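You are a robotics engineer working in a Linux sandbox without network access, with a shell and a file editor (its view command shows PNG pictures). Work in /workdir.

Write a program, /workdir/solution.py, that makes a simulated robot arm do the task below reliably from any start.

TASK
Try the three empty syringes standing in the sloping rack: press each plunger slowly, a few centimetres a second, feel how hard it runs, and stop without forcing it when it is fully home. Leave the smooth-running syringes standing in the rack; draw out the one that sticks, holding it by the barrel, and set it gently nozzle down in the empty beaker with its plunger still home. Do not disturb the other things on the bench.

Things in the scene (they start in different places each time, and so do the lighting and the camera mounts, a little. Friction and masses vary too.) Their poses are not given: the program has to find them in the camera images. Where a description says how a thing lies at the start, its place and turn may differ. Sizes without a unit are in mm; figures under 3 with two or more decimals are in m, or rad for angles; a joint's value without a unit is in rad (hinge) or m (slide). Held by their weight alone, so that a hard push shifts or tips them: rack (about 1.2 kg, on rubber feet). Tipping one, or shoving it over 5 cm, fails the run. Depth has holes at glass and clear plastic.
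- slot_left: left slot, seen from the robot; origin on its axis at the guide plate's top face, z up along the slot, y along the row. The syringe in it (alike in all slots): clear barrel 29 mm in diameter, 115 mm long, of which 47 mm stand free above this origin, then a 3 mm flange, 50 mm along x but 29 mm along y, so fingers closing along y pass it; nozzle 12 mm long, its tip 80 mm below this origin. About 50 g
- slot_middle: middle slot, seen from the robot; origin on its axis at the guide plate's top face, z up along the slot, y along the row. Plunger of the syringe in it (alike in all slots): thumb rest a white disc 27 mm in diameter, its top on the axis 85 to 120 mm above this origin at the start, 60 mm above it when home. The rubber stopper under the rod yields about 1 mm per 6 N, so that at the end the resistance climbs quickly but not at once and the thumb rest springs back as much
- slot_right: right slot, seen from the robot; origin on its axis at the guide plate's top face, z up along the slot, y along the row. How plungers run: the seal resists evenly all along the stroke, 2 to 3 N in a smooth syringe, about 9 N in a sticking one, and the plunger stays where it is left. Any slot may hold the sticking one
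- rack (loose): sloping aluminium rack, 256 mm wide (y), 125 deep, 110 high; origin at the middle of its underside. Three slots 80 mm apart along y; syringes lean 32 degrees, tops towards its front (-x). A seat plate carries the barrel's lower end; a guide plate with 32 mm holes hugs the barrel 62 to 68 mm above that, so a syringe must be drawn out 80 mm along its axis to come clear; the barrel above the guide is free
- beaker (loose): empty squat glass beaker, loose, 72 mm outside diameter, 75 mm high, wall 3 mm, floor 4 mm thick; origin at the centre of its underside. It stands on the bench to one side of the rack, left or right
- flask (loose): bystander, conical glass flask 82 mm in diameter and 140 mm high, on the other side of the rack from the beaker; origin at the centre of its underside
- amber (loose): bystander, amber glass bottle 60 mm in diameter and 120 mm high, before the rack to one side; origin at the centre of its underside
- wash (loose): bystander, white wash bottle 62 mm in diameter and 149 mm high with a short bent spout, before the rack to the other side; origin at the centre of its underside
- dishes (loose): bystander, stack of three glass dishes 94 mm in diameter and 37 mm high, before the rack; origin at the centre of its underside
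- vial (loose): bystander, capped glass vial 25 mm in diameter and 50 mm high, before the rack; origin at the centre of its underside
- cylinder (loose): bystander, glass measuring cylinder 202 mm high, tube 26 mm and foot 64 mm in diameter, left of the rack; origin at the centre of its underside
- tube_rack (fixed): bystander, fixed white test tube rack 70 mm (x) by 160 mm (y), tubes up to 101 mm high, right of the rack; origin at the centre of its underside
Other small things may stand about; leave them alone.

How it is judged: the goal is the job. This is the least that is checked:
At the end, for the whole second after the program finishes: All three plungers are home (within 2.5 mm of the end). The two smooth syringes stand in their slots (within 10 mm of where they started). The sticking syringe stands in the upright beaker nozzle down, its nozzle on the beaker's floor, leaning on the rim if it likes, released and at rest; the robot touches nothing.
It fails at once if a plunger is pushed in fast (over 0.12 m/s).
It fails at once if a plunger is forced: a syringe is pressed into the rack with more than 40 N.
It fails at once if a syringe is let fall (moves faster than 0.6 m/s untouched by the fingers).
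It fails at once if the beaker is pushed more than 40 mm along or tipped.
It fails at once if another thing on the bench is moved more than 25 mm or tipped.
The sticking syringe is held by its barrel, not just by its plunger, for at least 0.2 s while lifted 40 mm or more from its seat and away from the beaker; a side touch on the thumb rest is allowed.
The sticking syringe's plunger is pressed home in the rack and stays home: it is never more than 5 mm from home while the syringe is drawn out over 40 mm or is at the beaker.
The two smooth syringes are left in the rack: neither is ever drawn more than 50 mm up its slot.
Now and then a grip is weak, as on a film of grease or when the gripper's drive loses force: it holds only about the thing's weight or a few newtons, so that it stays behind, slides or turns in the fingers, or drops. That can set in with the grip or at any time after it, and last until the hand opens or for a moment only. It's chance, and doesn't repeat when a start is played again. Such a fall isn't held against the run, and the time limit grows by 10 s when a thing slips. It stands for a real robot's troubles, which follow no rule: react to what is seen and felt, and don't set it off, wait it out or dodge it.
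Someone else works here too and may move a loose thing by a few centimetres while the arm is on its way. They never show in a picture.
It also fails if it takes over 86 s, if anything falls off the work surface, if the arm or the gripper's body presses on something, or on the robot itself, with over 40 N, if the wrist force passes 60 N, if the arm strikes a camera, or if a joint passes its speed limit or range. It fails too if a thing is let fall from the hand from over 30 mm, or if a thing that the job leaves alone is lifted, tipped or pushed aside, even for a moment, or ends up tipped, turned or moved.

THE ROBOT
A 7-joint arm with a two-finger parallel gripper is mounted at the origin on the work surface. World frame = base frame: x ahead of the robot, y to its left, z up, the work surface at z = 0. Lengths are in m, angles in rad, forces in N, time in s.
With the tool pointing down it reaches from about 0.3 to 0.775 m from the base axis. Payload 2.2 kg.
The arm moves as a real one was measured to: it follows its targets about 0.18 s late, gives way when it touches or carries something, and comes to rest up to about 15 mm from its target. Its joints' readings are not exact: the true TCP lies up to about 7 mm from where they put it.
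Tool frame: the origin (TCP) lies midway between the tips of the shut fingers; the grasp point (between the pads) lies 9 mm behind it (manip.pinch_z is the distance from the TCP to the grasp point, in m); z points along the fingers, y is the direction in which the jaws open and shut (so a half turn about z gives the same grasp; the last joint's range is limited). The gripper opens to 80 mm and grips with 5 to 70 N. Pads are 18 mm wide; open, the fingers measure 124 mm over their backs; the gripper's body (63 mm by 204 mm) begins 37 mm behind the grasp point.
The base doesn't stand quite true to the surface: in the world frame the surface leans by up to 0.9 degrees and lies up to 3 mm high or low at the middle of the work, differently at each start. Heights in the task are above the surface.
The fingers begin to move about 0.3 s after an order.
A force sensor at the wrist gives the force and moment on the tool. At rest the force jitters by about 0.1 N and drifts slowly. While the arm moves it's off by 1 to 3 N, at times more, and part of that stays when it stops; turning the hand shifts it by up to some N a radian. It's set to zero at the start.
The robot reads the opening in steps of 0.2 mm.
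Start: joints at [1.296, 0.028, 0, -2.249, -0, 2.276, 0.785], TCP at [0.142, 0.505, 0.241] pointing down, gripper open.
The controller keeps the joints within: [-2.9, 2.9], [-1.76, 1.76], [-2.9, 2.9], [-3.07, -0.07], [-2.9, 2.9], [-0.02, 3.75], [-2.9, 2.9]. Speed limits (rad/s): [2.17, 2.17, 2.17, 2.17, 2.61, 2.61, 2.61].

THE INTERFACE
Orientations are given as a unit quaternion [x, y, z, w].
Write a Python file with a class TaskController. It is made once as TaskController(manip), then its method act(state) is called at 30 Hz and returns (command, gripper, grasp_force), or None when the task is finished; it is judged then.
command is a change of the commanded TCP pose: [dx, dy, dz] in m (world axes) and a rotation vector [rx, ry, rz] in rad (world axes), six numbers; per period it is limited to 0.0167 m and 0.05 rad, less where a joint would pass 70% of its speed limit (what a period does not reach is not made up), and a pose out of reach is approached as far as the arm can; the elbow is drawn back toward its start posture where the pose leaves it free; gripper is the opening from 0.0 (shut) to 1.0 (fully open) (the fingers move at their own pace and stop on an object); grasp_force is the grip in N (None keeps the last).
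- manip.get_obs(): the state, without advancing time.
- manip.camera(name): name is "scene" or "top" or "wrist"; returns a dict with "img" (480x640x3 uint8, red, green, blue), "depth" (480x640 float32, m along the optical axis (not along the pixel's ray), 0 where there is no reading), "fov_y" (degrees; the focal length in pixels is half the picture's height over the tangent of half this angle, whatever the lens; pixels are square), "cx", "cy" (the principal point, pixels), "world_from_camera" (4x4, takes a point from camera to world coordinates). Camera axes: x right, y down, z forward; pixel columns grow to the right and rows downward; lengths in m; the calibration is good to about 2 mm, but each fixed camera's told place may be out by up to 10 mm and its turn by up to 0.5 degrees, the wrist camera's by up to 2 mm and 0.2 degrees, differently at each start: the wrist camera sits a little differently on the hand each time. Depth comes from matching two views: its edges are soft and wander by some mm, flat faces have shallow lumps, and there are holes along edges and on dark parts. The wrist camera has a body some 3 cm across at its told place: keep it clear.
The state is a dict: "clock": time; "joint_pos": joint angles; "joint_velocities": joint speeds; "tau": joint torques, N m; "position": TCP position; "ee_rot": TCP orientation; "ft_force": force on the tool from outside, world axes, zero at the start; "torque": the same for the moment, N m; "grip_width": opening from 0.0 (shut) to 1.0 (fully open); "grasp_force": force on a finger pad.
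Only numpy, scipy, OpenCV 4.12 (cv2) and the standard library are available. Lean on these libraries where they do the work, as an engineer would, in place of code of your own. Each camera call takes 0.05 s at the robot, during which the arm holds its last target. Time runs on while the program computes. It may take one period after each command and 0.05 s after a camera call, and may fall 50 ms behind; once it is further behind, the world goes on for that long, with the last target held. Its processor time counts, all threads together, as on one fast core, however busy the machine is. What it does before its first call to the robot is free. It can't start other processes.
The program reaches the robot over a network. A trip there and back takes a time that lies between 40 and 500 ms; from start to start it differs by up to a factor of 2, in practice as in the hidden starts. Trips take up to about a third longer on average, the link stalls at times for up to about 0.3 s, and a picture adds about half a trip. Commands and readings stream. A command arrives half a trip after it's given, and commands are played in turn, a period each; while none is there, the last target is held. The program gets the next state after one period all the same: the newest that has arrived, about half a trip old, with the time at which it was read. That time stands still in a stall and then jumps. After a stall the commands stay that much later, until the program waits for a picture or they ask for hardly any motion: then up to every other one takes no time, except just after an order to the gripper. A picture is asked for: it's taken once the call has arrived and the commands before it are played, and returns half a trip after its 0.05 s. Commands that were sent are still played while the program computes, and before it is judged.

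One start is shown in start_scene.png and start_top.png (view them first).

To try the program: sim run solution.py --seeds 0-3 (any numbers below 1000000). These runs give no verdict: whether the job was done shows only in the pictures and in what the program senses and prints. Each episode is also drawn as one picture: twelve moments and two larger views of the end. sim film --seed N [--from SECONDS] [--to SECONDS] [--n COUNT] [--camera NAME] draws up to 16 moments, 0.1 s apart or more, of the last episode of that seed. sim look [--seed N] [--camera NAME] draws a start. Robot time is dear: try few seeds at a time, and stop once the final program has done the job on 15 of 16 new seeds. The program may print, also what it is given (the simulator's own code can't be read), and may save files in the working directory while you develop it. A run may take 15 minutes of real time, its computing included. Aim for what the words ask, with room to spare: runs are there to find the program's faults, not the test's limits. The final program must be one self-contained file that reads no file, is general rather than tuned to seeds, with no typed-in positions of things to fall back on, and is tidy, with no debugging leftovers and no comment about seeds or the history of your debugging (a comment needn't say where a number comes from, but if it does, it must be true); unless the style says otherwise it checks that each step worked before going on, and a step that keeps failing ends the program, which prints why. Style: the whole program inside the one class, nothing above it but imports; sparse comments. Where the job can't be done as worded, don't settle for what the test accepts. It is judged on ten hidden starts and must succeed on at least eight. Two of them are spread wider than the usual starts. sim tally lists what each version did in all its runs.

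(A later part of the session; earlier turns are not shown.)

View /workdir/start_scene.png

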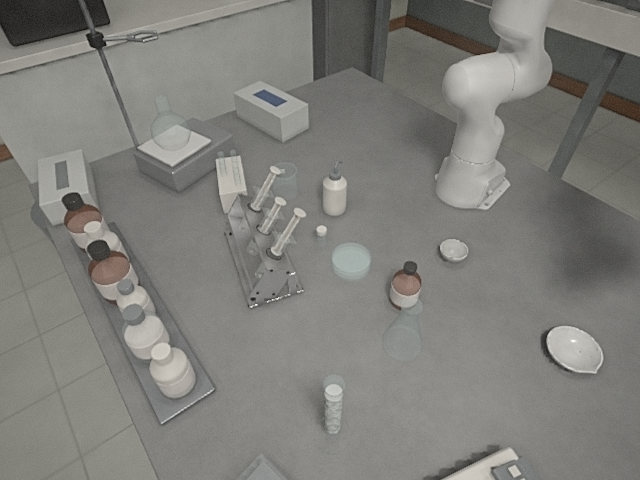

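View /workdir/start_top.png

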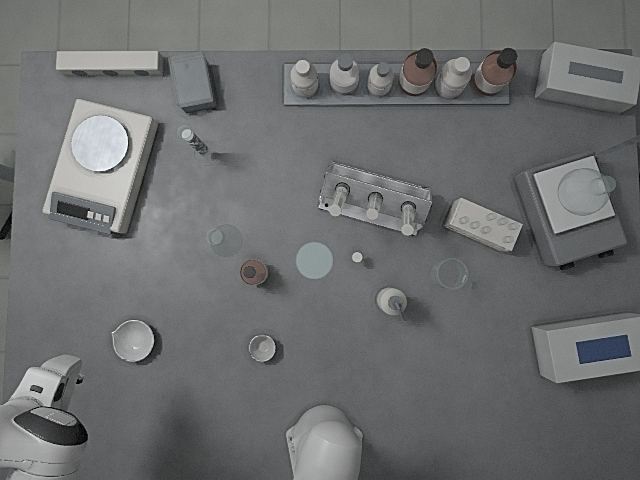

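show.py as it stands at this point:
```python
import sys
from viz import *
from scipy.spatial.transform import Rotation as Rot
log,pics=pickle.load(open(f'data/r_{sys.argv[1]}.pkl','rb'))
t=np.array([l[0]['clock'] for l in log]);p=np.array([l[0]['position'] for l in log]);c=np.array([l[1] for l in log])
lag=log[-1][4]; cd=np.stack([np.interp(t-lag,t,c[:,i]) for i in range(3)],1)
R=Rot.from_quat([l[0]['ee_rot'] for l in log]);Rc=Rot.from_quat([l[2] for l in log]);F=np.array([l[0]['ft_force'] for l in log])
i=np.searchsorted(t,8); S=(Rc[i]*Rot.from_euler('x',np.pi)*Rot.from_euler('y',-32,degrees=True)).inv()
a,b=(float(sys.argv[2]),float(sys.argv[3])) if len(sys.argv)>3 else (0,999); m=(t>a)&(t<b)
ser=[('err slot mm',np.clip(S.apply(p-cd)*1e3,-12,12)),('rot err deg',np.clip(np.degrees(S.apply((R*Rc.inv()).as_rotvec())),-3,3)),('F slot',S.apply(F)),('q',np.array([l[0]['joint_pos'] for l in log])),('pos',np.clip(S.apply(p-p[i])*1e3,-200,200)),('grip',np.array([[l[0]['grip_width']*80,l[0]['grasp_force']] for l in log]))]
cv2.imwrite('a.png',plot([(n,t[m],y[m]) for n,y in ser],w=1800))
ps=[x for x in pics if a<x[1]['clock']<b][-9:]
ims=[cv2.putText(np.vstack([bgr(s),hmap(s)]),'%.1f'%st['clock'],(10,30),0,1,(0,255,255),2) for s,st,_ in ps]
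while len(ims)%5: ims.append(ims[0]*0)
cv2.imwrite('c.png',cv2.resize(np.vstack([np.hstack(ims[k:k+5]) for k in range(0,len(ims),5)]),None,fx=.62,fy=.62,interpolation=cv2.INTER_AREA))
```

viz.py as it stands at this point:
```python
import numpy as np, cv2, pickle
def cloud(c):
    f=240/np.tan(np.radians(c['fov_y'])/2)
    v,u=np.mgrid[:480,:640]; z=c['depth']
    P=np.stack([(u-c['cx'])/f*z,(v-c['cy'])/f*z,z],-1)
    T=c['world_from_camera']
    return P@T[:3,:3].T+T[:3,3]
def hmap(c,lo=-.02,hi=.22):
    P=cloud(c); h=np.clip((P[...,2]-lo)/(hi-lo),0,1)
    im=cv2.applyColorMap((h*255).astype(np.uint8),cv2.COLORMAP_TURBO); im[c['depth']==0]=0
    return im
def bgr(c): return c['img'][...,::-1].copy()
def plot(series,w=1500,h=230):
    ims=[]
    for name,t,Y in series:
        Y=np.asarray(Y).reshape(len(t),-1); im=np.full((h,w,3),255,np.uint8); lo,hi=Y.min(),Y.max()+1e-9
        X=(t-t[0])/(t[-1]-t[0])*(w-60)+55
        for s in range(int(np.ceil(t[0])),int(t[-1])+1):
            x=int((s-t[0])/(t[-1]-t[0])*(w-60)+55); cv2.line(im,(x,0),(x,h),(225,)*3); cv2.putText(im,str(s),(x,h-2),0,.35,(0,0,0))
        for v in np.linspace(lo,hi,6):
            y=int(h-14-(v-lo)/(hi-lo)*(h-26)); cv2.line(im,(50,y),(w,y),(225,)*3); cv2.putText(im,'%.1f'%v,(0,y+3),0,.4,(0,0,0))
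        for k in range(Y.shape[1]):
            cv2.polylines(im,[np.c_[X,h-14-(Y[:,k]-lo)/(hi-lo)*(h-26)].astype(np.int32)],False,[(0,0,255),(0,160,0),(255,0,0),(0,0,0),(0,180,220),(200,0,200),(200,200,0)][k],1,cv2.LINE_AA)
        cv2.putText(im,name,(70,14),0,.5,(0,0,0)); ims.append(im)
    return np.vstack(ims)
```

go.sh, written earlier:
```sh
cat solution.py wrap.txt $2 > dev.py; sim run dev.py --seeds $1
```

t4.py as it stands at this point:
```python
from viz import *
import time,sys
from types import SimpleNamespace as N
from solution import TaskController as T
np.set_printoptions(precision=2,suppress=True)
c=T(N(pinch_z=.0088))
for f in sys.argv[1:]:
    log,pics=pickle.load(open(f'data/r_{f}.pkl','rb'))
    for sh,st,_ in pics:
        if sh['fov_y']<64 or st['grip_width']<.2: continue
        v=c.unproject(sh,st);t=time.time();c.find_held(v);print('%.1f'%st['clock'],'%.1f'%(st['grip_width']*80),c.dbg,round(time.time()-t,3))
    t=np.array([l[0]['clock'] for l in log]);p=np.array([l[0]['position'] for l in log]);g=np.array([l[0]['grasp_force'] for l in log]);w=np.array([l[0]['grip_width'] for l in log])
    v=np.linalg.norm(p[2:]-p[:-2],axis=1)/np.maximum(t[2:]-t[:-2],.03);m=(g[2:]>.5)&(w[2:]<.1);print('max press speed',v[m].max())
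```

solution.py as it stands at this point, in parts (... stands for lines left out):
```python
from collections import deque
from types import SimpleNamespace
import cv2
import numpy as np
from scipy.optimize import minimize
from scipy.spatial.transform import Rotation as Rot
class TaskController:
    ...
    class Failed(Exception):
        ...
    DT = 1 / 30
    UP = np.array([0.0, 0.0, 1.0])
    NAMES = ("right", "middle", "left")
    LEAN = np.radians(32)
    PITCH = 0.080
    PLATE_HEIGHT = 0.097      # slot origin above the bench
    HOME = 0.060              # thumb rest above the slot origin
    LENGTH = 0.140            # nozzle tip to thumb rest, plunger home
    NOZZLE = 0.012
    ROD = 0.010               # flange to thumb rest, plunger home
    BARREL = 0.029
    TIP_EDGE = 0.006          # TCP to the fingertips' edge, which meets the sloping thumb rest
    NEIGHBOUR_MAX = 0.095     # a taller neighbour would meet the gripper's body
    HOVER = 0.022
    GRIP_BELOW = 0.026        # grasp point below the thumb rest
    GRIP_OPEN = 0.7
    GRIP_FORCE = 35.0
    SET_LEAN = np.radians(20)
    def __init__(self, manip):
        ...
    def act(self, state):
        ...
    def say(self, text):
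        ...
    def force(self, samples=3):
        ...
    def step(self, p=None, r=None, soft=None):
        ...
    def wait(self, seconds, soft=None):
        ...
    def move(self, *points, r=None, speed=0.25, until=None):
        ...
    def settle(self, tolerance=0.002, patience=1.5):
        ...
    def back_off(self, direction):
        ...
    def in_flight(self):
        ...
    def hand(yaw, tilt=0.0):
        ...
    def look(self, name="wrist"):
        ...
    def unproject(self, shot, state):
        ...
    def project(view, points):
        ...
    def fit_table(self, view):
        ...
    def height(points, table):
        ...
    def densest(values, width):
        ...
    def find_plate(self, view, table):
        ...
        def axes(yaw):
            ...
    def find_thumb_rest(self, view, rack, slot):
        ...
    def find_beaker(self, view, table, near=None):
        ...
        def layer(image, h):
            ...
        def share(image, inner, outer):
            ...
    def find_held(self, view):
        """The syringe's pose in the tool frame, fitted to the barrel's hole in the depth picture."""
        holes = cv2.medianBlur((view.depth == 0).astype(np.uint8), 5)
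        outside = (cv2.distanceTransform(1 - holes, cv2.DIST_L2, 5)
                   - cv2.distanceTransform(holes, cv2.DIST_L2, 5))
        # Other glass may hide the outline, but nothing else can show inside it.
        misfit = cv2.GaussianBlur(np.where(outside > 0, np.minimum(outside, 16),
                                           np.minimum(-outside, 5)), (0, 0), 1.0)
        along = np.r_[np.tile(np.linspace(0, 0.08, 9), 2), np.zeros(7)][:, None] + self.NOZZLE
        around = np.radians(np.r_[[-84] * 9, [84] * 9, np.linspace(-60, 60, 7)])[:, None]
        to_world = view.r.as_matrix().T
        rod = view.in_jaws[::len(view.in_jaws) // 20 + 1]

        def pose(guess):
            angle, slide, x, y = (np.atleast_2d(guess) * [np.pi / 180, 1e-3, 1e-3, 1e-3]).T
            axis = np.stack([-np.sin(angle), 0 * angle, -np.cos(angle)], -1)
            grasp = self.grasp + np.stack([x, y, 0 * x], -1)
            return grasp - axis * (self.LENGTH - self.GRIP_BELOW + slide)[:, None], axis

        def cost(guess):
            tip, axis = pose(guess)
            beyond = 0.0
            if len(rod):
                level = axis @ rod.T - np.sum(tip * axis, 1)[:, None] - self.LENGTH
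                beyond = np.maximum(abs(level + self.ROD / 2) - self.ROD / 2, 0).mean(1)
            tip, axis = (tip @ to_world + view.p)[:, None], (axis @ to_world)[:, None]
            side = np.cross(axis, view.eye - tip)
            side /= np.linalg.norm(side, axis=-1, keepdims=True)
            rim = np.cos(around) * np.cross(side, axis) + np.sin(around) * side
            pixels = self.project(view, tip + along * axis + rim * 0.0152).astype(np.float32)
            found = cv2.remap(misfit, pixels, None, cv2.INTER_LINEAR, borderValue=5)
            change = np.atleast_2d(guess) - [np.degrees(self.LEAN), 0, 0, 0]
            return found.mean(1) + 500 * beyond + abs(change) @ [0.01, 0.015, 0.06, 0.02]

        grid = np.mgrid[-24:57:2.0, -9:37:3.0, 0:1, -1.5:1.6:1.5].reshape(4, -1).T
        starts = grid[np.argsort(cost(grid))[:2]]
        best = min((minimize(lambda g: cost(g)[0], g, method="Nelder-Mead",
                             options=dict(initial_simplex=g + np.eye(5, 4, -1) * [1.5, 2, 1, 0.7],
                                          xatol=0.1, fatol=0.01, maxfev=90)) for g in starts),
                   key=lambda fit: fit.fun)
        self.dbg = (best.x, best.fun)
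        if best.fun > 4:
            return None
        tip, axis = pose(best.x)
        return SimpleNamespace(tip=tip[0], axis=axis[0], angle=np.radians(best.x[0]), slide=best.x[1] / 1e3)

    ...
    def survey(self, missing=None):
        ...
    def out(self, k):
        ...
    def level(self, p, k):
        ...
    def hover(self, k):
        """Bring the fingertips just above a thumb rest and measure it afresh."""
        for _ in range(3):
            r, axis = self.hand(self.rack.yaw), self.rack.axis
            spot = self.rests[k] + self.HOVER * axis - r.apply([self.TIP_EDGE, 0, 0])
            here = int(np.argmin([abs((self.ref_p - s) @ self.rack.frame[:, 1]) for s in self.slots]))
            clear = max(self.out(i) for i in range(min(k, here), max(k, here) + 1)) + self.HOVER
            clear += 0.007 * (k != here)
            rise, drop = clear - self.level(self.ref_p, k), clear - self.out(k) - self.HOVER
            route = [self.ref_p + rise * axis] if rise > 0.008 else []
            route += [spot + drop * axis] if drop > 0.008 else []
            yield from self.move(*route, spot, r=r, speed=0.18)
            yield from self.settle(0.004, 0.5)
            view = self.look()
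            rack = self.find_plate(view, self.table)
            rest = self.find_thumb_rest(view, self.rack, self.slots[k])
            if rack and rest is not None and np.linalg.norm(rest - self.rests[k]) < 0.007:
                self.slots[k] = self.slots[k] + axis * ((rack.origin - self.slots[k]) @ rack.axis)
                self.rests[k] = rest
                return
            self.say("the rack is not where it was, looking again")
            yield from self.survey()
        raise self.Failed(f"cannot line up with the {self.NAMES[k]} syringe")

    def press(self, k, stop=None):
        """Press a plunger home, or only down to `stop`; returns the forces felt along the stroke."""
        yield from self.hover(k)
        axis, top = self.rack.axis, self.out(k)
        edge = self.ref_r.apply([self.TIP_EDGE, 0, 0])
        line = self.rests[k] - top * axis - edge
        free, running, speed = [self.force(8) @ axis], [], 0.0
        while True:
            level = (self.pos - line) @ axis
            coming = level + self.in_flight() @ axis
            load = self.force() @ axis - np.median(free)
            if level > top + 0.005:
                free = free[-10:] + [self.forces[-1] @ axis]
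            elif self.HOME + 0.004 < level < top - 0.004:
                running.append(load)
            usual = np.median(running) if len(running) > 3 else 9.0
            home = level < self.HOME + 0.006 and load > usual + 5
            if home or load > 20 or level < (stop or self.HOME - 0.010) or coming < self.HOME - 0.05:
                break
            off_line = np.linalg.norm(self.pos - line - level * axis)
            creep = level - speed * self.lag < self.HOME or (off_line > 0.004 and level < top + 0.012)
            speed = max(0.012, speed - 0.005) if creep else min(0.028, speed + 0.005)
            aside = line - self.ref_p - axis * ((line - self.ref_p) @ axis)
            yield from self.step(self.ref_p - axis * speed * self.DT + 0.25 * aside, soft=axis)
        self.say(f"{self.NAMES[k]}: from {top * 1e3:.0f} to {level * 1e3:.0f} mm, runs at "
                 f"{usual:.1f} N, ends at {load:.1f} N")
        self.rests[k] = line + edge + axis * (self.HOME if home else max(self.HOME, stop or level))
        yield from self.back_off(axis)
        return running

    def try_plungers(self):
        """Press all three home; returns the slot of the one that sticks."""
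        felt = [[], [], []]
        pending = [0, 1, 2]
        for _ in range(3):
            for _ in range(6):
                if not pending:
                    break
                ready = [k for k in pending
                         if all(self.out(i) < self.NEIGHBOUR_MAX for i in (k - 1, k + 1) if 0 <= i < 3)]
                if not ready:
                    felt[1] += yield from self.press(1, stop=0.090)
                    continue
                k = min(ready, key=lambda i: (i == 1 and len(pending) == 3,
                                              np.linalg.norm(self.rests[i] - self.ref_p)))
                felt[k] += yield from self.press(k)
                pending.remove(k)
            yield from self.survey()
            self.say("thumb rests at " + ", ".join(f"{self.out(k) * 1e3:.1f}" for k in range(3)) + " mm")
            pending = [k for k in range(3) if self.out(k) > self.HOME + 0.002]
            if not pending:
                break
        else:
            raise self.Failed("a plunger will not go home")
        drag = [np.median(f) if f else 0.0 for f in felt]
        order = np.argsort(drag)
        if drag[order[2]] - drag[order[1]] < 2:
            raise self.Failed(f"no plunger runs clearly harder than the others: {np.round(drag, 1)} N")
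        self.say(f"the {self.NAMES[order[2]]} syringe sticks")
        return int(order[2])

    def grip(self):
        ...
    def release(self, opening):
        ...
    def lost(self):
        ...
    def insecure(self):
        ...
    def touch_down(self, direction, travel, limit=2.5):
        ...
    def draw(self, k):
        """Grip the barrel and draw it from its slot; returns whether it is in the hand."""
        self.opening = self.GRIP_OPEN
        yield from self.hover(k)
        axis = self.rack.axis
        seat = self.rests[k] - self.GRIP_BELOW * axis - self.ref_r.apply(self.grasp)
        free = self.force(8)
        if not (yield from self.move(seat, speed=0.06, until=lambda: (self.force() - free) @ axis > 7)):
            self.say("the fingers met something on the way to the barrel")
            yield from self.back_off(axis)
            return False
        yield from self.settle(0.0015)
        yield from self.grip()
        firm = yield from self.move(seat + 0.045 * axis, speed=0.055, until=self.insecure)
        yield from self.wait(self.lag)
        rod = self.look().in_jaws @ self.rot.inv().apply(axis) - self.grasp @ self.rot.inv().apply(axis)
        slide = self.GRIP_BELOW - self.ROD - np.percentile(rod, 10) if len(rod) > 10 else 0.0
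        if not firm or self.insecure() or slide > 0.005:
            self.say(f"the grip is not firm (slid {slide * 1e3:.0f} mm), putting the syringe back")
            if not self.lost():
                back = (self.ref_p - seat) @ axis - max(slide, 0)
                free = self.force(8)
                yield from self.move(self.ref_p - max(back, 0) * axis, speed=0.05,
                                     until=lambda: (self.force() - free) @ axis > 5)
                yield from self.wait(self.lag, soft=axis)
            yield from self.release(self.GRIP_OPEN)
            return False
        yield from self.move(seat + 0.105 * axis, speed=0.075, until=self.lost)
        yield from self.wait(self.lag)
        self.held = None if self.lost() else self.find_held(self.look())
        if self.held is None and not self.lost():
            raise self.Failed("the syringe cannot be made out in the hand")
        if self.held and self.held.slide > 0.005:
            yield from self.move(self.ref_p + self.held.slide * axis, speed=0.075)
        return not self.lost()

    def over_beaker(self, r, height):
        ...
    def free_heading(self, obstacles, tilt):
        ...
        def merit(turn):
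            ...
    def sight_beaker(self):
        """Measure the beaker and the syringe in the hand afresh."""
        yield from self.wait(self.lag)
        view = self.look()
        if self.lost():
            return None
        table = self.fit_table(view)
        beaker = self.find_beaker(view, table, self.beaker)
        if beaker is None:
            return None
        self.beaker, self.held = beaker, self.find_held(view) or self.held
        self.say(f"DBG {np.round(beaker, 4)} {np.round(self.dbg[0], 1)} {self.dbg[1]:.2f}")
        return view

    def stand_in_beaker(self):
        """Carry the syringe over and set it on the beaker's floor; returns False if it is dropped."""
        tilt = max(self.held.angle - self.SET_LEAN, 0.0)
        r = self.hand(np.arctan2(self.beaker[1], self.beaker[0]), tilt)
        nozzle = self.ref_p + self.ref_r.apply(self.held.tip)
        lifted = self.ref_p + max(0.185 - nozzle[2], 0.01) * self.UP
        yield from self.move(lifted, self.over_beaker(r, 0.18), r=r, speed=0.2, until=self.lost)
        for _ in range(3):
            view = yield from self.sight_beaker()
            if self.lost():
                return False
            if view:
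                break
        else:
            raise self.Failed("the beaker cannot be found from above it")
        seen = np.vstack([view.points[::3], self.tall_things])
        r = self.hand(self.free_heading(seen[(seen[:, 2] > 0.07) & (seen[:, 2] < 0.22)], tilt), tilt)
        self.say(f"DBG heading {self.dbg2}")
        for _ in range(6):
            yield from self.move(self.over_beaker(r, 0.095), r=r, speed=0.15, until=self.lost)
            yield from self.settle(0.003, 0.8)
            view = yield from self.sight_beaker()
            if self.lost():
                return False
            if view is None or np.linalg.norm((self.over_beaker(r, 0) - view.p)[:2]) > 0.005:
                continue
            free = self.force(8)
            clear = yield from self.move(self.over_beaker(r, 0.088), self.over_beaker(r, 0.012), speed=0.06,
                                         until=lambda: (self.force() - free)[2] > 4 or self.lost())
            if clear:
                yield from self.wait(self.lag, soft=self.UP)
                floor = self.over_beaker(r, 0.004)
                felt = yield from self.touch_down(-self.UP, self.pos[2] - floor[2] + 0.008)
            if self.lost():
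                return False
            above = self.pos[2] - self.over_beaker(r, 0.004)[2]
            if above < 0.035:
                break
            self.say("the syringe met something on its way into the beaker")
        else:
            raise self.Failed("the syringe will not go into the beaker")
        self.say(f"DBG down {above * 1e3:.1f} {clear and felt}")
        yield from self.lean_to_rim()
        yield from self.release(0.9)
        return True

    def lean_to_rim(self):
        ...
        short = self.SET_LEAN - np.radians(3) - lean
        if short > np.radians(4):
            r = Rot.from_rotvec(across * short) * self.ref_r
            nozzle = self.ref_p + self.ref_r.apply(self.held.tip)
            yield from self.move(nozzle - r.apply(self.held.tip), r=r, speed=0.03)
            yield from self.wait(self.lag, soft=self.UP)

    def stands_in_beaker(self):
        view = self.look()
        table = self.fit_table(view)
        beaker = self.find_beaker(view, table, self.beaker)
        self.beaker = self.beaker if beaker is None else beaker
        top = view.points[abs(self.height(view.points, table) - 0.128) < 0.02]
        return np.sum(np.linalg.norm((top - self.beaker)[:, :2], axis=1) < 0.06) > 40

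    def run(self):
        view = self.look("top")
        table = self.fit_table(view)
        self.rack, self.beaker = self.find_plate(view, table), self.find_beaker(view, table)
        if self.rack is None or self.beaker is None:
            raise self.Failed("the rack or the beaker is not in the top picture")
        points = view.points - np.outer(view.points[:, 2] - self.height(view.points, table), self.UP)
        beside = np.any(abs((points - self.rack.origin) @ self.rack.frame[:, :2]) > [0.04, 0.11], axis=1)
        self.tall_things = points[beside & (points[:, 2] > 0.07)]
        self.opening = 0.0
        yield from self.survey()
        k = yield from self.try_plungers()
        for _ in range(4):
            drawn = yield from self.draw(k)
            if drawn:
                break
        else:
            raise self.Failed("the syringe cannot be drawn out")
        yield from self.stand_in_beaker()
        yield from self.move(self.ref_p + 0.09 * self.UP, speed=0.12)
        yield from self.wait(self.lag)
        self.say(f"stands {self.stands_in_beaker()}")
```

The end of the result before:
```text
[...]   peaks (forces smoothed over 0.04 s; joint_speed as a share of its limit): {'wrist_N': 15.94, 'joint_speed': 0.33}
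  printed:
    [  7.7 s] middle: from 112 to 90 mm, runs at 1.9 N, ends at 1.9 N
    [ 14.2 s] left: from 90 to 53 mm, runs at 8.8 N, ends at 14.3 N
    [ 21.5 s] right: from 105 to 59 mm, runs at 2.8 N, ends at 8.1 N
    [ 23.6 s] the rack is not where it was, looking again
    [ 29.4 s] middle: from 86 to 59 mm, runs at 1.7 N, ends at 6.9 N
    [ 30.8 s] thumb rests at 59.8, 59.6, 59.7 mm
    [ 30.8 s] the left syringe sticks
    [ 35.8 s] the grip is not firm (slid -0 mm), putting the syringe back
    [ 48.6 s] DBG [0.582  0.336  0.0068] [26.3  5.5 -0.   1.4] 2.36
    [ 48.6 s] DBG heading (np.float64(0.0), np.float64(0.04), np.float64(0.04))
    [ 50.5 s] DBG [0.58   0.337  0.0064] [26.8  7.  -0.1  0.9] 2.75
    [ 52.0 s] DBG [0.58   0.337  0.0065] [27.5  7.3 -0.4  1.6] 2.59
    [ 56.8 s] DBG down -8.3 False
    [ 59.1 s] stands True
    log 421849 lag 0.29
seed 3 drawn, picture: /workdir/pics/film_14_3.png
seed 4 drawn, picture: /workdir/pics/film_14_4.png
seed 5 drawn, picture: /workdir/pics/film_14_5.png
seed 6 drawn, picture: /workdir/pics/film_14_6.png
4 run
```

```bash
cd /workdir; python3 - <<'E'
s=open('solution.py').read()
a=s.index("        # Other glass may hide");b=s.index("        along = np.r_")
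s=s[:a]+'''        outside = cv2.GaussianBlur(outside - 0.5 * np.sign(outside), (0, 0), 1.0)
'''+s[b:]
s=s.replace('''            found = cv2.remap(misfit, pixels, None, cv2.INTER_LINEAR, borderValue=5)
''','''            # Other glass may hide the outline, but nothing else can show inside it.
            found = abs(np.clip(cv2.remap(outside, pixels, None, cv2.INTER_LINEAR, borderValue=4), -4, 12))
''').replace("rim * 0.0152","rim * self.BARREL / 2")
open('solution.py','w').write(s)
E
python3 t4.py 386604 382846 380144 384033 383573 421849 | grep -v " 56.0\| 72.0"; python3 show.py 421849 0 48
```

View /workdir/a.png

View /workdir/pics/film_14_6.png

```text
28.9 28.1 (array([30.93, -1.21, -0.38, -0.01]), np.float64(2.5911447651882846)) 0.025
30.7 28.1 (array([23.47,  0.75, -0.01, -0.49]), np.float64(2.140165327296148)) 0.028
32.4 28.1 (array([31.  , -1.39, -0.02,  0.28]), np.float64(1.2005117398883491)) 0.027
34.9 28.1 (array([30.41, -0.5 , -0.89, -0.73]), np.float64(1.0125643962082693)) 0.03
36.1 28.1 (array([30.44, -0.87, -0.37, -0.14]), np.float64(0.8149694331610036)) 0.026
37.6 28.1 (array([30.78, -1.52, -0.15, -0.2 ]), np.float64(1.3440246758651857)) 0.027
41.7 28.1 (array([31.1 , -1.14, -0.04,  0.01]), np.float64(2.6663643543435223)) 0.027
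max press speed 0.030521785836320918
35.1 28.6 (array([-12.8 ,   8.14,  -0.02,  -0.13]), np.float64(3.473884198909979)) 0.023
37.0 28.1 (array([21.17,  1.94,  0.21,  1.22]), np.float64(1.9041392324235595)) 0.023
39.0 28.1 (array([29.19,  2.2 , -0.02,  1.97]), np.float64(0.9529180021270897)) 0.027
42.1 28.1 (array([28.92,  3.15, -0.09,  1.  ]), np.float64(1.4904543830305272)) 0.028
43.5 28.1 (array([29.24,  2.01, -1.12,  1.34]), np.float64(1.535397021641169)) 0.026
45.2 28.1 (array([29.46,  1.45, -0.3 ,  1.07]), np.float64(1.3239355541727376)) 0.028
49.1 28.1 (array([29.87,  1.48, -0.01,  1.42]), np.float64(2.7201882333928107)) 0.021
max press speed 0.03672637294957886
33.0 28.1 (array([18.37,  1.35,  0.  ,  0.56]), np.float64(2.378390348945255)) 0.028
34.7 28.1 (array([31.28,  0.1 ,  0.06,  0.64]), np.float64(0.7464282544753953)) 0.026
37.7 28.1 (array([30.6 ,  1.23, -0.57,  1.44]), np.float64(0.9886429529798229)) 0.024
40.2 28.1 (array([30.56,  2.  , -0.04,  0.82]), np.float64(1.25932433837261)) 0.029
max press speed 0.02945163543539922
32.8 28.1 (array([18.07,  0.21, -0.01,  0.22]), np.float64(2.3533021027279433)) 0.023
34.8 28.1 (array([30.13, -0.03, -0.13,  0.96]), np.float64(0.4235810585017881)) 0.024
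39.0 28.1 (array([28.46,  0.13, -0.07,  0.27]), np.float64(1.1333218609939688)) 0.026
42.9 28.1 (array([30.01,  0.23, -0.03,  0.53]), np.float64(1.172281076171992)) 0.025
max press speed 0.029672035235804438
35.1 28.1 (array([20.16,  0.34, -0.03,  0.54]), np.float64(2.432640461265072)) 0.024
36.8 28.1 (array([31.26, -0.18,  0.06,  0.74]), np.float64(0.6504545266597823)) 0.029
39.5 28.1 (array([29.47,  0.98,  0.4 ,  0.62]), np.float64(1.1133242077135235)) 0.023
42.0 28.1 (array([30.27,  0.39,  0.51,  0.74]), np.float64(1.540277125467361)) 0.024
max press speed 0.029845584110188263
36.0 28.9 (array([-12.32,   6.75,   0.01,   0.02]), np.float64(2.820169104526236)) 0.021
43.6 28.1 (array([19.1 ,  1.11,  0.04,  0.75]), np.float64(2.3937470904848124)) 0.025
45.3 28.1 (array([30.06,  0.64,  0.48,  1.19]), np.float64(0.4875363469132703)) 0.026
49.0 28.1 (array([28.82, -0.36, -0.04,  1.09]), np.float64(1.1066642083668468)) 0.028
50.7 28.1 (array([29.87, -0.67,  0.05,  0.55]), np.float64(1.3671777180456952)) 0.027
52.2 28.1 (array([29.79,  1.32, -0.  ,  1.39]), np.float64(1.2145033558628993)) 0.025
max press speed 0.028830790944170282
```

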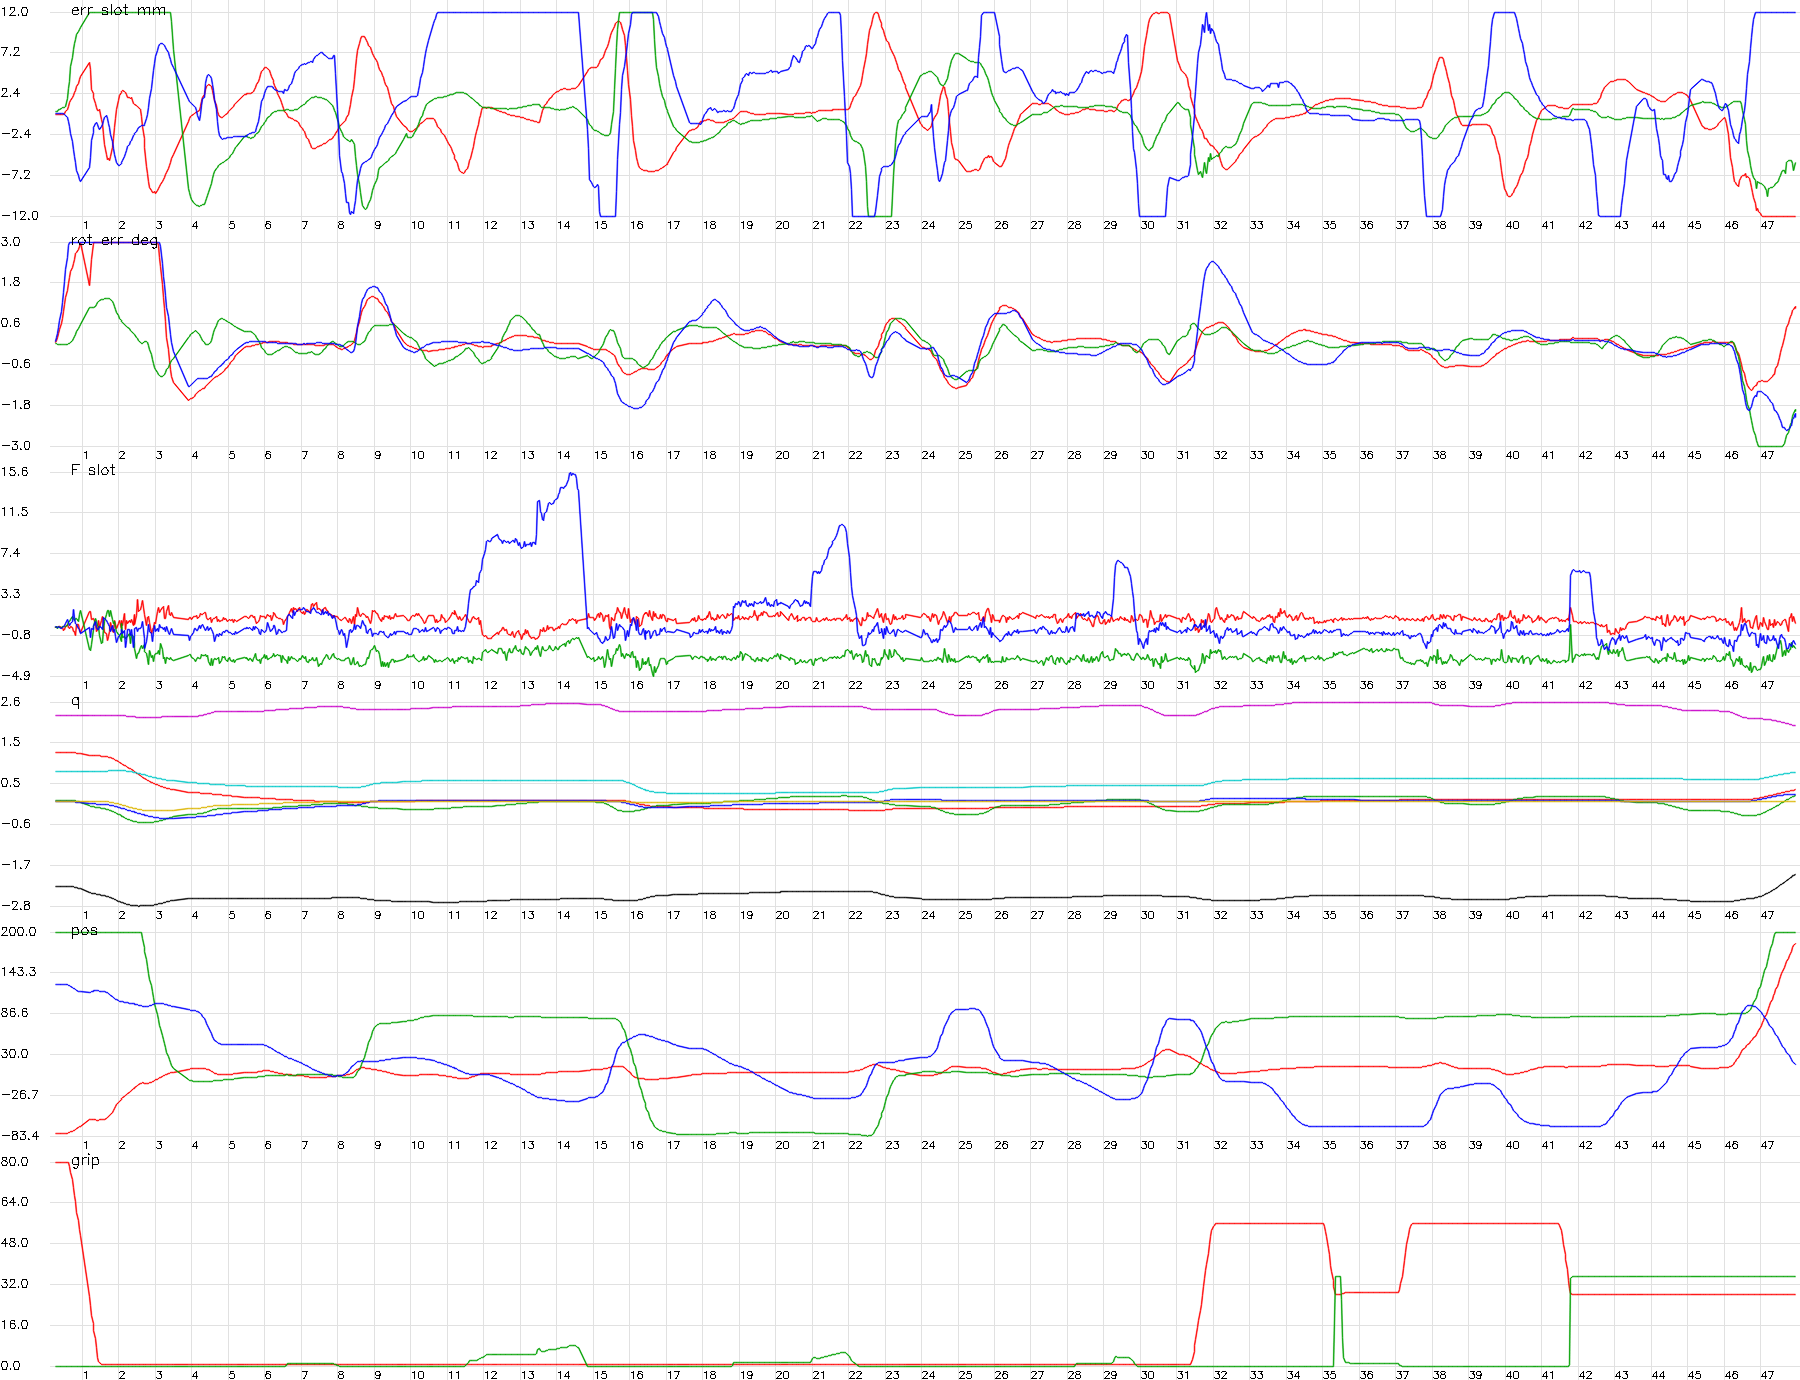

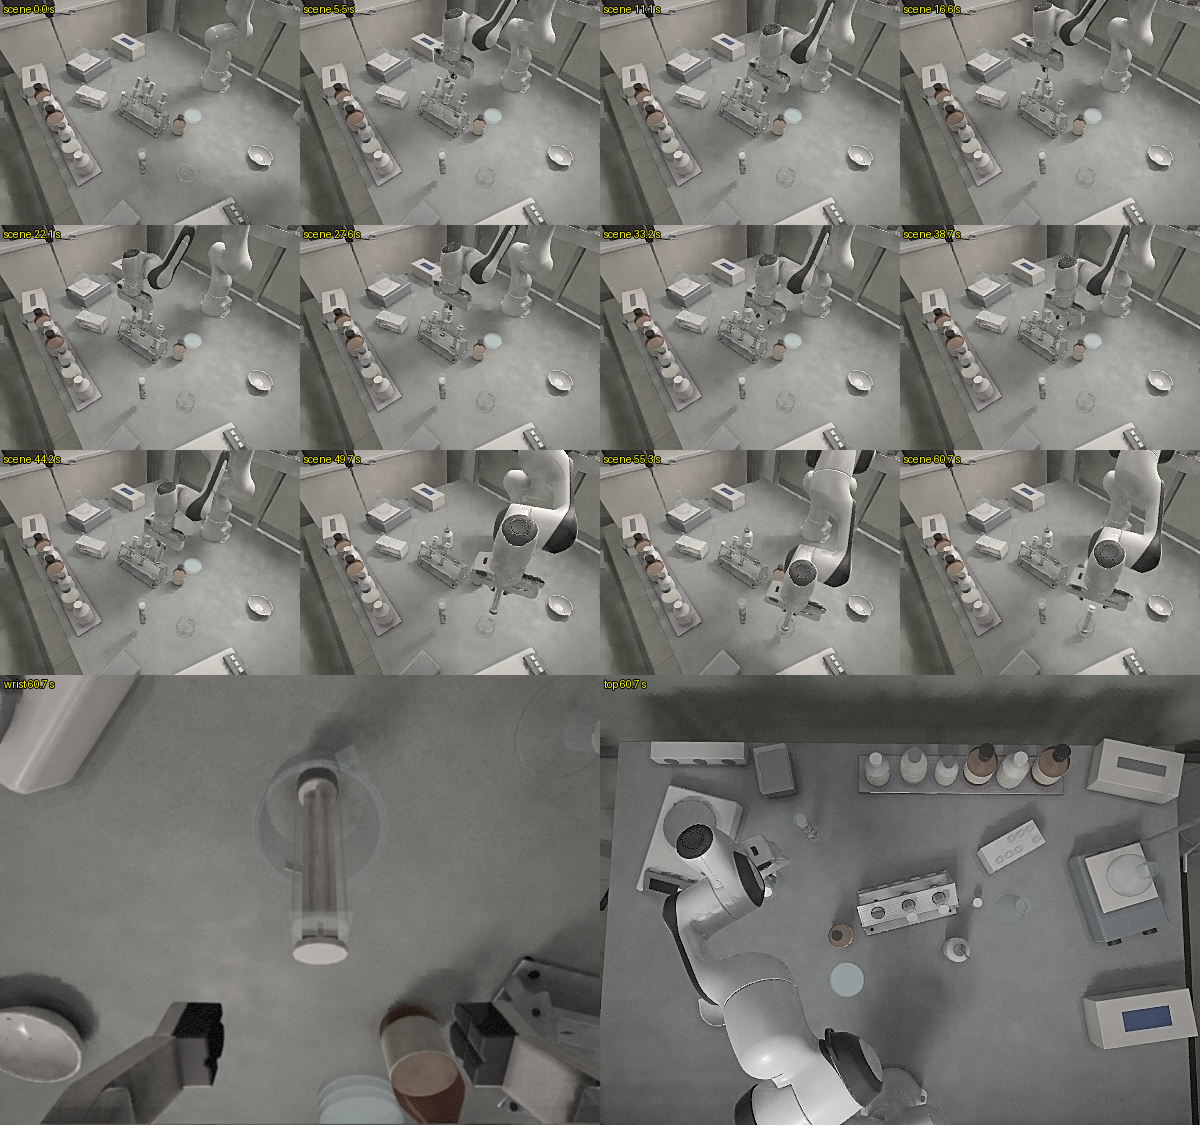

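```bash
cd /workdir; python3 - <<'E'
s=open('solution.py').read()
def rep(a,b):
    global s
    assert s.count(a)==1,a
    s=s.replace(a,b)
rep('''            if rack and rest is not None and np.linalg.norm(rest - self.rests[k]) < 0.007:
''','''            if (rack and rest is not None and abs(rack.yaw - self.rack.yaw) < 0.05
                    and np.linalg.norm(np.cross(rest - self.rests[k], axis)) < 0.008
                    and (rest - self.rests[k]) @ axis < 0.010):
''')
rep('''            if home or load > 20 or level < (stop or self.HOME - 0.010) or coming < self.HOME - 0.05:
''','''            soon = level - speed * self.lag
            if home or load > 20 or soon < (stop or self.HOME - 0.018) or coming < self.HOME - 0.05:
''')
rep("creep = level - speed * self.lag < self.HOME or","creep = soon < self.HOME or")
rep('''        self.say(f"{self.NAMES[k]}: from {top * 1e3:.0f} to {level * 1e3:.0f} mm, runs at "
                 f"{usual:.1f} N, ends at {load:.1f} N")
''','''        if not stop:
            self.say(f"{self.NAMES[k]} plunger: from {top * 1e3:.0f} to {level * 1e3:.0f} mm, "
                     f"{usual:.1f} N on the way, {load:.1f} N at the end")
''')
rep("stop=0.090","stop=0.087")
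rep("axis * (self.HOME if home else max(self.HOME, stop or level))","axis * (self.HOME if home else np.clip(soon, self.HOME, top))")
rep('''        yield from self.hover(k)
        axis = self.rack.axis
        seat =''','''        yield from self.hover(k)
        if self.out(k) > self.HOME + 0.002:
            self.opening = 0.0
            yield from self.press(k)
            return False
        axis = self.rack.axis
        seat =''')
rep('''        yield from self.release(0.9)
        return True
''','''        yield from self.release(0.9)
''')
s=s.replace('''            if self.lost():
                return False
''','''            if self.lost():
                return
''').replace("floor; returns False if it is dropped.","floor, unless it is dropped.")
a=s.index("    def stands_in_beaker");b=s.index("    def run(")
s=s[:a]+'''    def stands_in_beaker(self):
        """Rise clear and look for the thumb rest above the beaker's rim."""
        self.opening = 0.9
        above = self.beaker + 0.21 * self.UP
        if np.linalg.norm((self.ref_p - self.beaker)[:2]) < 0.06:
            yield from self.move(np.r_[self.ref_p[:2], max(self.ref_p[2], above[2])], speed=0.12)
        else:
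            yield from self.move(np.r_[self.ref_p[:2], 0.27], above + 0.06 * self.UP,
                                 r=self.hand(np.arctan2(above[1], above[0])))
        yield from self.wait(self.lag)
        view = self.look()
        table = self.fit_table(view)
        beaker = self.find_beaker(view, table, self.beaker)
        self.beaker = self.beaker if beaker is None else beaker
        top = view.points[abs(self.height(view.points, table) - 0.128) < 0.02]
        return np.sum(np.linalg.norm((top - self.beaker)[:, :2], axis=1) < 0.06) > 40

'''+s[b:]
a=s.index("        for _ in range(4):\n            drawn")
s=s[:a]+'''        for _ in range(5):
            drawn = yield from self.draw(k)
            if drawn:
                yield from self.stand_in_beaker()
                if (yield from self.stands_in_beaker()):
                    self.say("the sticking syringe stands in the beaker")
                    return
            if drawn or self.lost():
                self.say("the syringe was dropped")
                self.opening = self.GRIP_OPEN
                yield from self.survey(missing=k)
                if self.rests[k] is None:
                    raise self.Failed("the syringe is neither in its slot nor in the beaker")
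        raise self.Failed("the syringe cannot be drawn out")
'''
open('solution.py','w').write(s)
E
cat > t6.py <<'E'
from viz import *
import sys,glob
from types import SimpleNamespace as N
from solution import TaskController as T
from scipy.spatial.transform import Rotation as Rot
np.set_printoptions(precision=1,suppress=True)
c=T(N(pinch_z=.0088))
for f in sys.argv[1:]:
    log,pics=pickle.load(open(f'data/r_{f}.pkl','rb'));print(f)
    g=np.array([l[0]['grasp_force'] for l in log]);p=np.array([l[0]['position'] for l in log])
    for sh,st,i in pics[1:]:
        if st['grip_width']>.1: continue
        v=c.unproject(sh,st);r=c.find_plate(v,c.fit_table(v));
        d=c.find_thumb_rest(v,r,r.origin+r.frame[:,1]*((v.p-r.origin)@r.frame[:,1]))
        if d is None or np.linalg.norm(d-v.p)>.04: continue
        j=i+np.argmax(g[i:]>.4);k=j+np.argmax(g[j:]<.1);k=j+np.argmax(g[j:k])
        e=v.r.apply([.009,0,0])
        print('  contact',(p[j]+e-d)@r.frame*1e3,'end',((p[k]+e-d)@r.frame+[0,0,(d-r.origin)@r.axis])*1e3)
E
python3 t6.py 380144 384033 383573 421849;  sh go.sh 7-12
```

```text
380144
  contact [ 1.7  0.3 -0.1] end [ 3.2 -0.2 84.2]
  contact [-4.4  1.3  0.1] end [ 1.3  1.  57.7]
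  contact [ 1.2 -1.4 -0.6] end [ 2.4 -0.6 57.3]
  contact [-0.5  1.4  0.1] end [ 1.8  0.2 56.1]
384033
  contact [ 1.7 -0.4  2.4] end [ 2.5 -0.1 88.5]
  contact [-4.1 -0.6  2.2] end [ 2.  -0.3 60.8]
  contact [1.8 1.6 1.9] end [ 2.9  1.4 58.7]
  contact [ 2.  -0.3  2.2] end [ 2.4  0.1 60.1]
  contact [ 2.1 -0.3  2.3] end [ 2.4  0.1 60.2]
383573
  contact [2.  0.1 2.1] end [ 2.5  0.  91.4]
  contact [-4.4 -0.6  2.4] end [ 1.7  1.3 60.6]
  contact [ 1.8 -1.   1.8] end [ 2.5 -0.6 58.6]
  contact [ 1.9 -0.2  1.8] end [ 2.3 -0.1 60.2]
  contact [ 2.2 -0.4  1.9] end [ 2.6 -0.3 60.2]
421849
  contact [ 2.3  0.5 -0.9] end [-0.2  1.4 99.7]
  contact [-3.9  2.2 -0.7] end [ 5.4  0.3 50.2]
  contact [ 2.  -0.5 -1.1] end [ 3.3  0.  56.2]
  contact [ 2.5  0.9 -0.6] end [ 2.9  0.5 57.1]
  contact [ 2.7  0.9 -0.5] end [ 3.1  0.4 57.3]
seed 7: ran (47.4 s, 0.28 s of it while the program computed)
  peaks (forces smoothed over 0.04 s; joint_speed as a share of its limit): {'wrist_N': 15.65, 'joint_speed': 0.28}
  printed:
    [  9.3 s] right plunger: from 113 to 60 mm, 2.3 N on the way, 7.8 N at the end
    [ 15.3 s] left plunger: from 98 to 60 mm, 1.6 N on the way, 7.0 N at the end
    [ 21.7 s] middle plunger: from 85 to 56 mm, 9.1 N on the way, 14.3 N at the end
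    [ 23.4 s] thumb rests at 59.9, 59.9, 60.1 mm
    [ 23.4 s] the middle syringe sticks
    [ 33.6 s] DBG [0.42   0.205  0.0047] [31.7  0.4 -1.3 -0.3] 0.83
    [ 33.6 s] DBG heading (np.float64(59.99999999999999), np.float64(0.03371681469282042), np.float64(0.030412887769417543))
    [ 36.8 s] DBG [0.417  0.209  0.0044] [30.1  0.9  0.  -0.2] 1.51
    [ 38.7 s] DBG [0.417  0.209  0.0044] [30.1  1.2 -0.1 -0. ] 1.59
    [ 43.1 s] DBG down -1.6 True
    [ 45.5 s] the sticking syringe stands in the beaker
    log 358391 lag 0.31
seed 8: ran (47.3 s, 0.28 s of it while the program computed)
  peaks (forces smoothed over 0.04 s; joint_speed as a share of its limit): {'wrist_N': 15.82, 'joint_speed': 0.29}
  printed:
    [ 12.8 s] left plunger: from 99 to 59 mm, 8.9 N on the way, 14.9 N at the end
    [ 19.6 s] right plunger: from 98 to 60 mm, 2.6 N on the way, 7.9 N at the end
    [ 25.0 s] middle plunger: from 87 to 61 mm, 2.0 N on the way, 7.2 N at the end
    [ 26.6 s] thumb rests at 60.2, 60.1, 60.1 mm
    [ 26.6 s] the left syringe sticks
    [ 36.5 s] DBG [4.60e-01 2.22e-01 4.00e-04] [30.   3.6 -0.1  0.4] 1.36
    [ 36.5 s] DBG heading (np.float64(29.999999999999996), np.float64(0.034929155247595066), np.float64(0.020625159853925747))
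    [ 39.2 s] DBG [4.58e-01 2.24e-01 4.00e-04] [29.7  2.1  0.   0.4] 1.56
    [ 43.0 s] DBG down -2.1 True
    [ 45.5 s] the sticking syringe stands in the beaker
    log 411608 lag 0.30
seed 9: ran (52.66 s, 0.28 s of it while the program computed)
  peaks (forces smoothed over 0.04 s; joint_speed as a share of its limit): {'wrist_N': 15.3, 'joint_speed': 0.24}
  printed:
    [ 12.0 s] left plunger: from 94 to 60 mm, 2.5 N on the way, 7.8 N at the end
    [ 17.9 s] right plunger: from 95 to 60 mm, 1.9 N on the way, 7.1 N at the end
    [ 23.8 s] middle plunger: from 88 to 59 mm, 9.0 N on the way, 14.3 N at the end
    [ 25.5 s] thumb rests at 60.0, 60.0, 60.0 mm
    [ 25.5 s] the middle syringe sticks
    [ 30.5 s] the grip is not firm (slid -1 mm), putting the syringe back
    [ 44.0 s] DBG [ 0.543  -0.406   0.0033] [-9.3  3.2  0.1  2.5] 3.19
    [ 44.0 s] DBG heading (np.float64(-14.999999999999998), np.float64(0.037370030287767315), np.float64(0.03529614217104203))
    [ 51.0 s] giving up: the syringe will not go into the beaker
    log 398741 lag 0.28
seed 10: ran (50.22 s, 0.3 s of it while the program computed)
  peaks (forces smoothed over 0.04 s; joint_speed as a share of its limit): {'wrist_N': 15.07, 'joint_speed': 0.23}
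  printed:
    [ 13.9 s] right plunger: from 112 to 61 mm, 2.7 N on the way, 8.2 N at the end
    [ 19.1 s] middle plunger: from 79 to 61 mm, 1.9 N on the way, 7.4 N at the end
    [ 24.7 s] left plunger: from 88 to 59 mm, 9.0 N on the way, 14.1 N at the end
    [ 26.5 s] thumb rests at 59.8, 59.8, 59.7 mm
    [ 26.5 s] the left syringe sticks
    [ 39.1 s] DBG [ 5.26e-01 -3.62e-01  5.00e-04] [29.3  1.1 -0.4  1.6] 1.30
    [ 39.1 s] DBG heading (np.float64(0.0), np.float64(0.04), np.float64(0.04))
    [ 41.6 s] DBG [ 5.26e-01 -3.61e-01  3.00e-04] [30.4 -0.5 -0.2  0. ] 1.25
    [ 45.9 s] DBG down -0.4 True
    [ 48.5 s] the sticking syringe stands in the beaker
    log 423150 lag 0.31
seed 11: ran (45.25 s, 0.21 s of it while the program computed)
  peaks (forces smoothed over 0.04 s; joint_speed as a share of its limit): {'wrist_N': 14.53, 'joint_speed': 0.25}
  printed:
    [ 10.2 s] right plunger: from 101 to 59 mm, 9.0 N on the way, 14.1 N at the end
    [ 15.4 s] middle plunger: from 85 to 60 mm, 2.9 N on the way, 8.2 N at the end
    [ 20.8 s] left plunger: from 91 to 60 mm, 1.5 N on the way, 6.6 N at the end
    [ 22.5 s] thumb rests at 59.7, 59.8, 59.7 mm
    [ 22.5 s] the right syringe sticks
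    [ 34.4 s] DBG [ 0.398   0.354  -0.0032] [29.7  1.1 -0.2  0.4] 1.45
    [ 34.4 s] DBG heading (np.float64(0.0), np.float64(0.04), np.float64(0.04))
    [ 36.3 s] DBG [ 0.396   0.355  -0.0041] [30.3  2.  -1.3  1.2] 1.58
    [ 40.9 s] DBG down -3.2 True
    [ 43.5 s] the sticking syringe stands in the beaker
    log 370780 lag 0.33
seed 12: ran (47.43 s, 0.27 s of it while the program computed)
  peaks (forces smoothed over 0.04 s; joint_speed as a share of its limit): {'wrist_N': 14.69, 'joint_speed': 0.25}
  printed:
    [ 12.5 s] left plunger: from 111 to 58 mm, 9.0 N on the way, 14.2 N at the end
    [ 17.8 s] middle plunger: from 87 to 60 mm, 2.8 N on the way, 8.0 N at the end
    [ 22.8 s] right plunger: from 87 to 59 mm, 1.7 N on the way, 7.4 N at the end
    [ 24.3 s] thumb rests at 59.7, 59.8, 59.7 mm
    [ 24.3 s] the left syringe sticks
    [ 35.9 s] DBG [ 0.33   -0.309   0.0043] [29.3  6.8 -0.1  1. ] 1.27
    [ 35.9 s] DBG heading (np.float64(0.0), np.float64(0.04), np.float64(0.04))
    [ 38.7 s] DBG [ 0.331  -0.307   0.0039] [30.5  2.8 -0.7  0.9] 1.48
    [ 43.3 s] DBG down -3.1 True
    [ 45.8 s] the sticking syringe stands in the beaker
    log 378612 lag 0.30
seed 7 drawn, picture: /workdir/pics/film_20_7.png
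seed 8 drawn, picture: /workdir/pics/film_20_8.png
seed 9 drawn, picture: /workdir/pics/film_20_9.png
seed 10 drawn, picture: /workdir/pics/film_20_10.png
seed 11 drawn, picture: /workdir/pics/film_20_11.png
seed 12 drawn, picture: /workdir/pics/film_20_12.png
6 run
```

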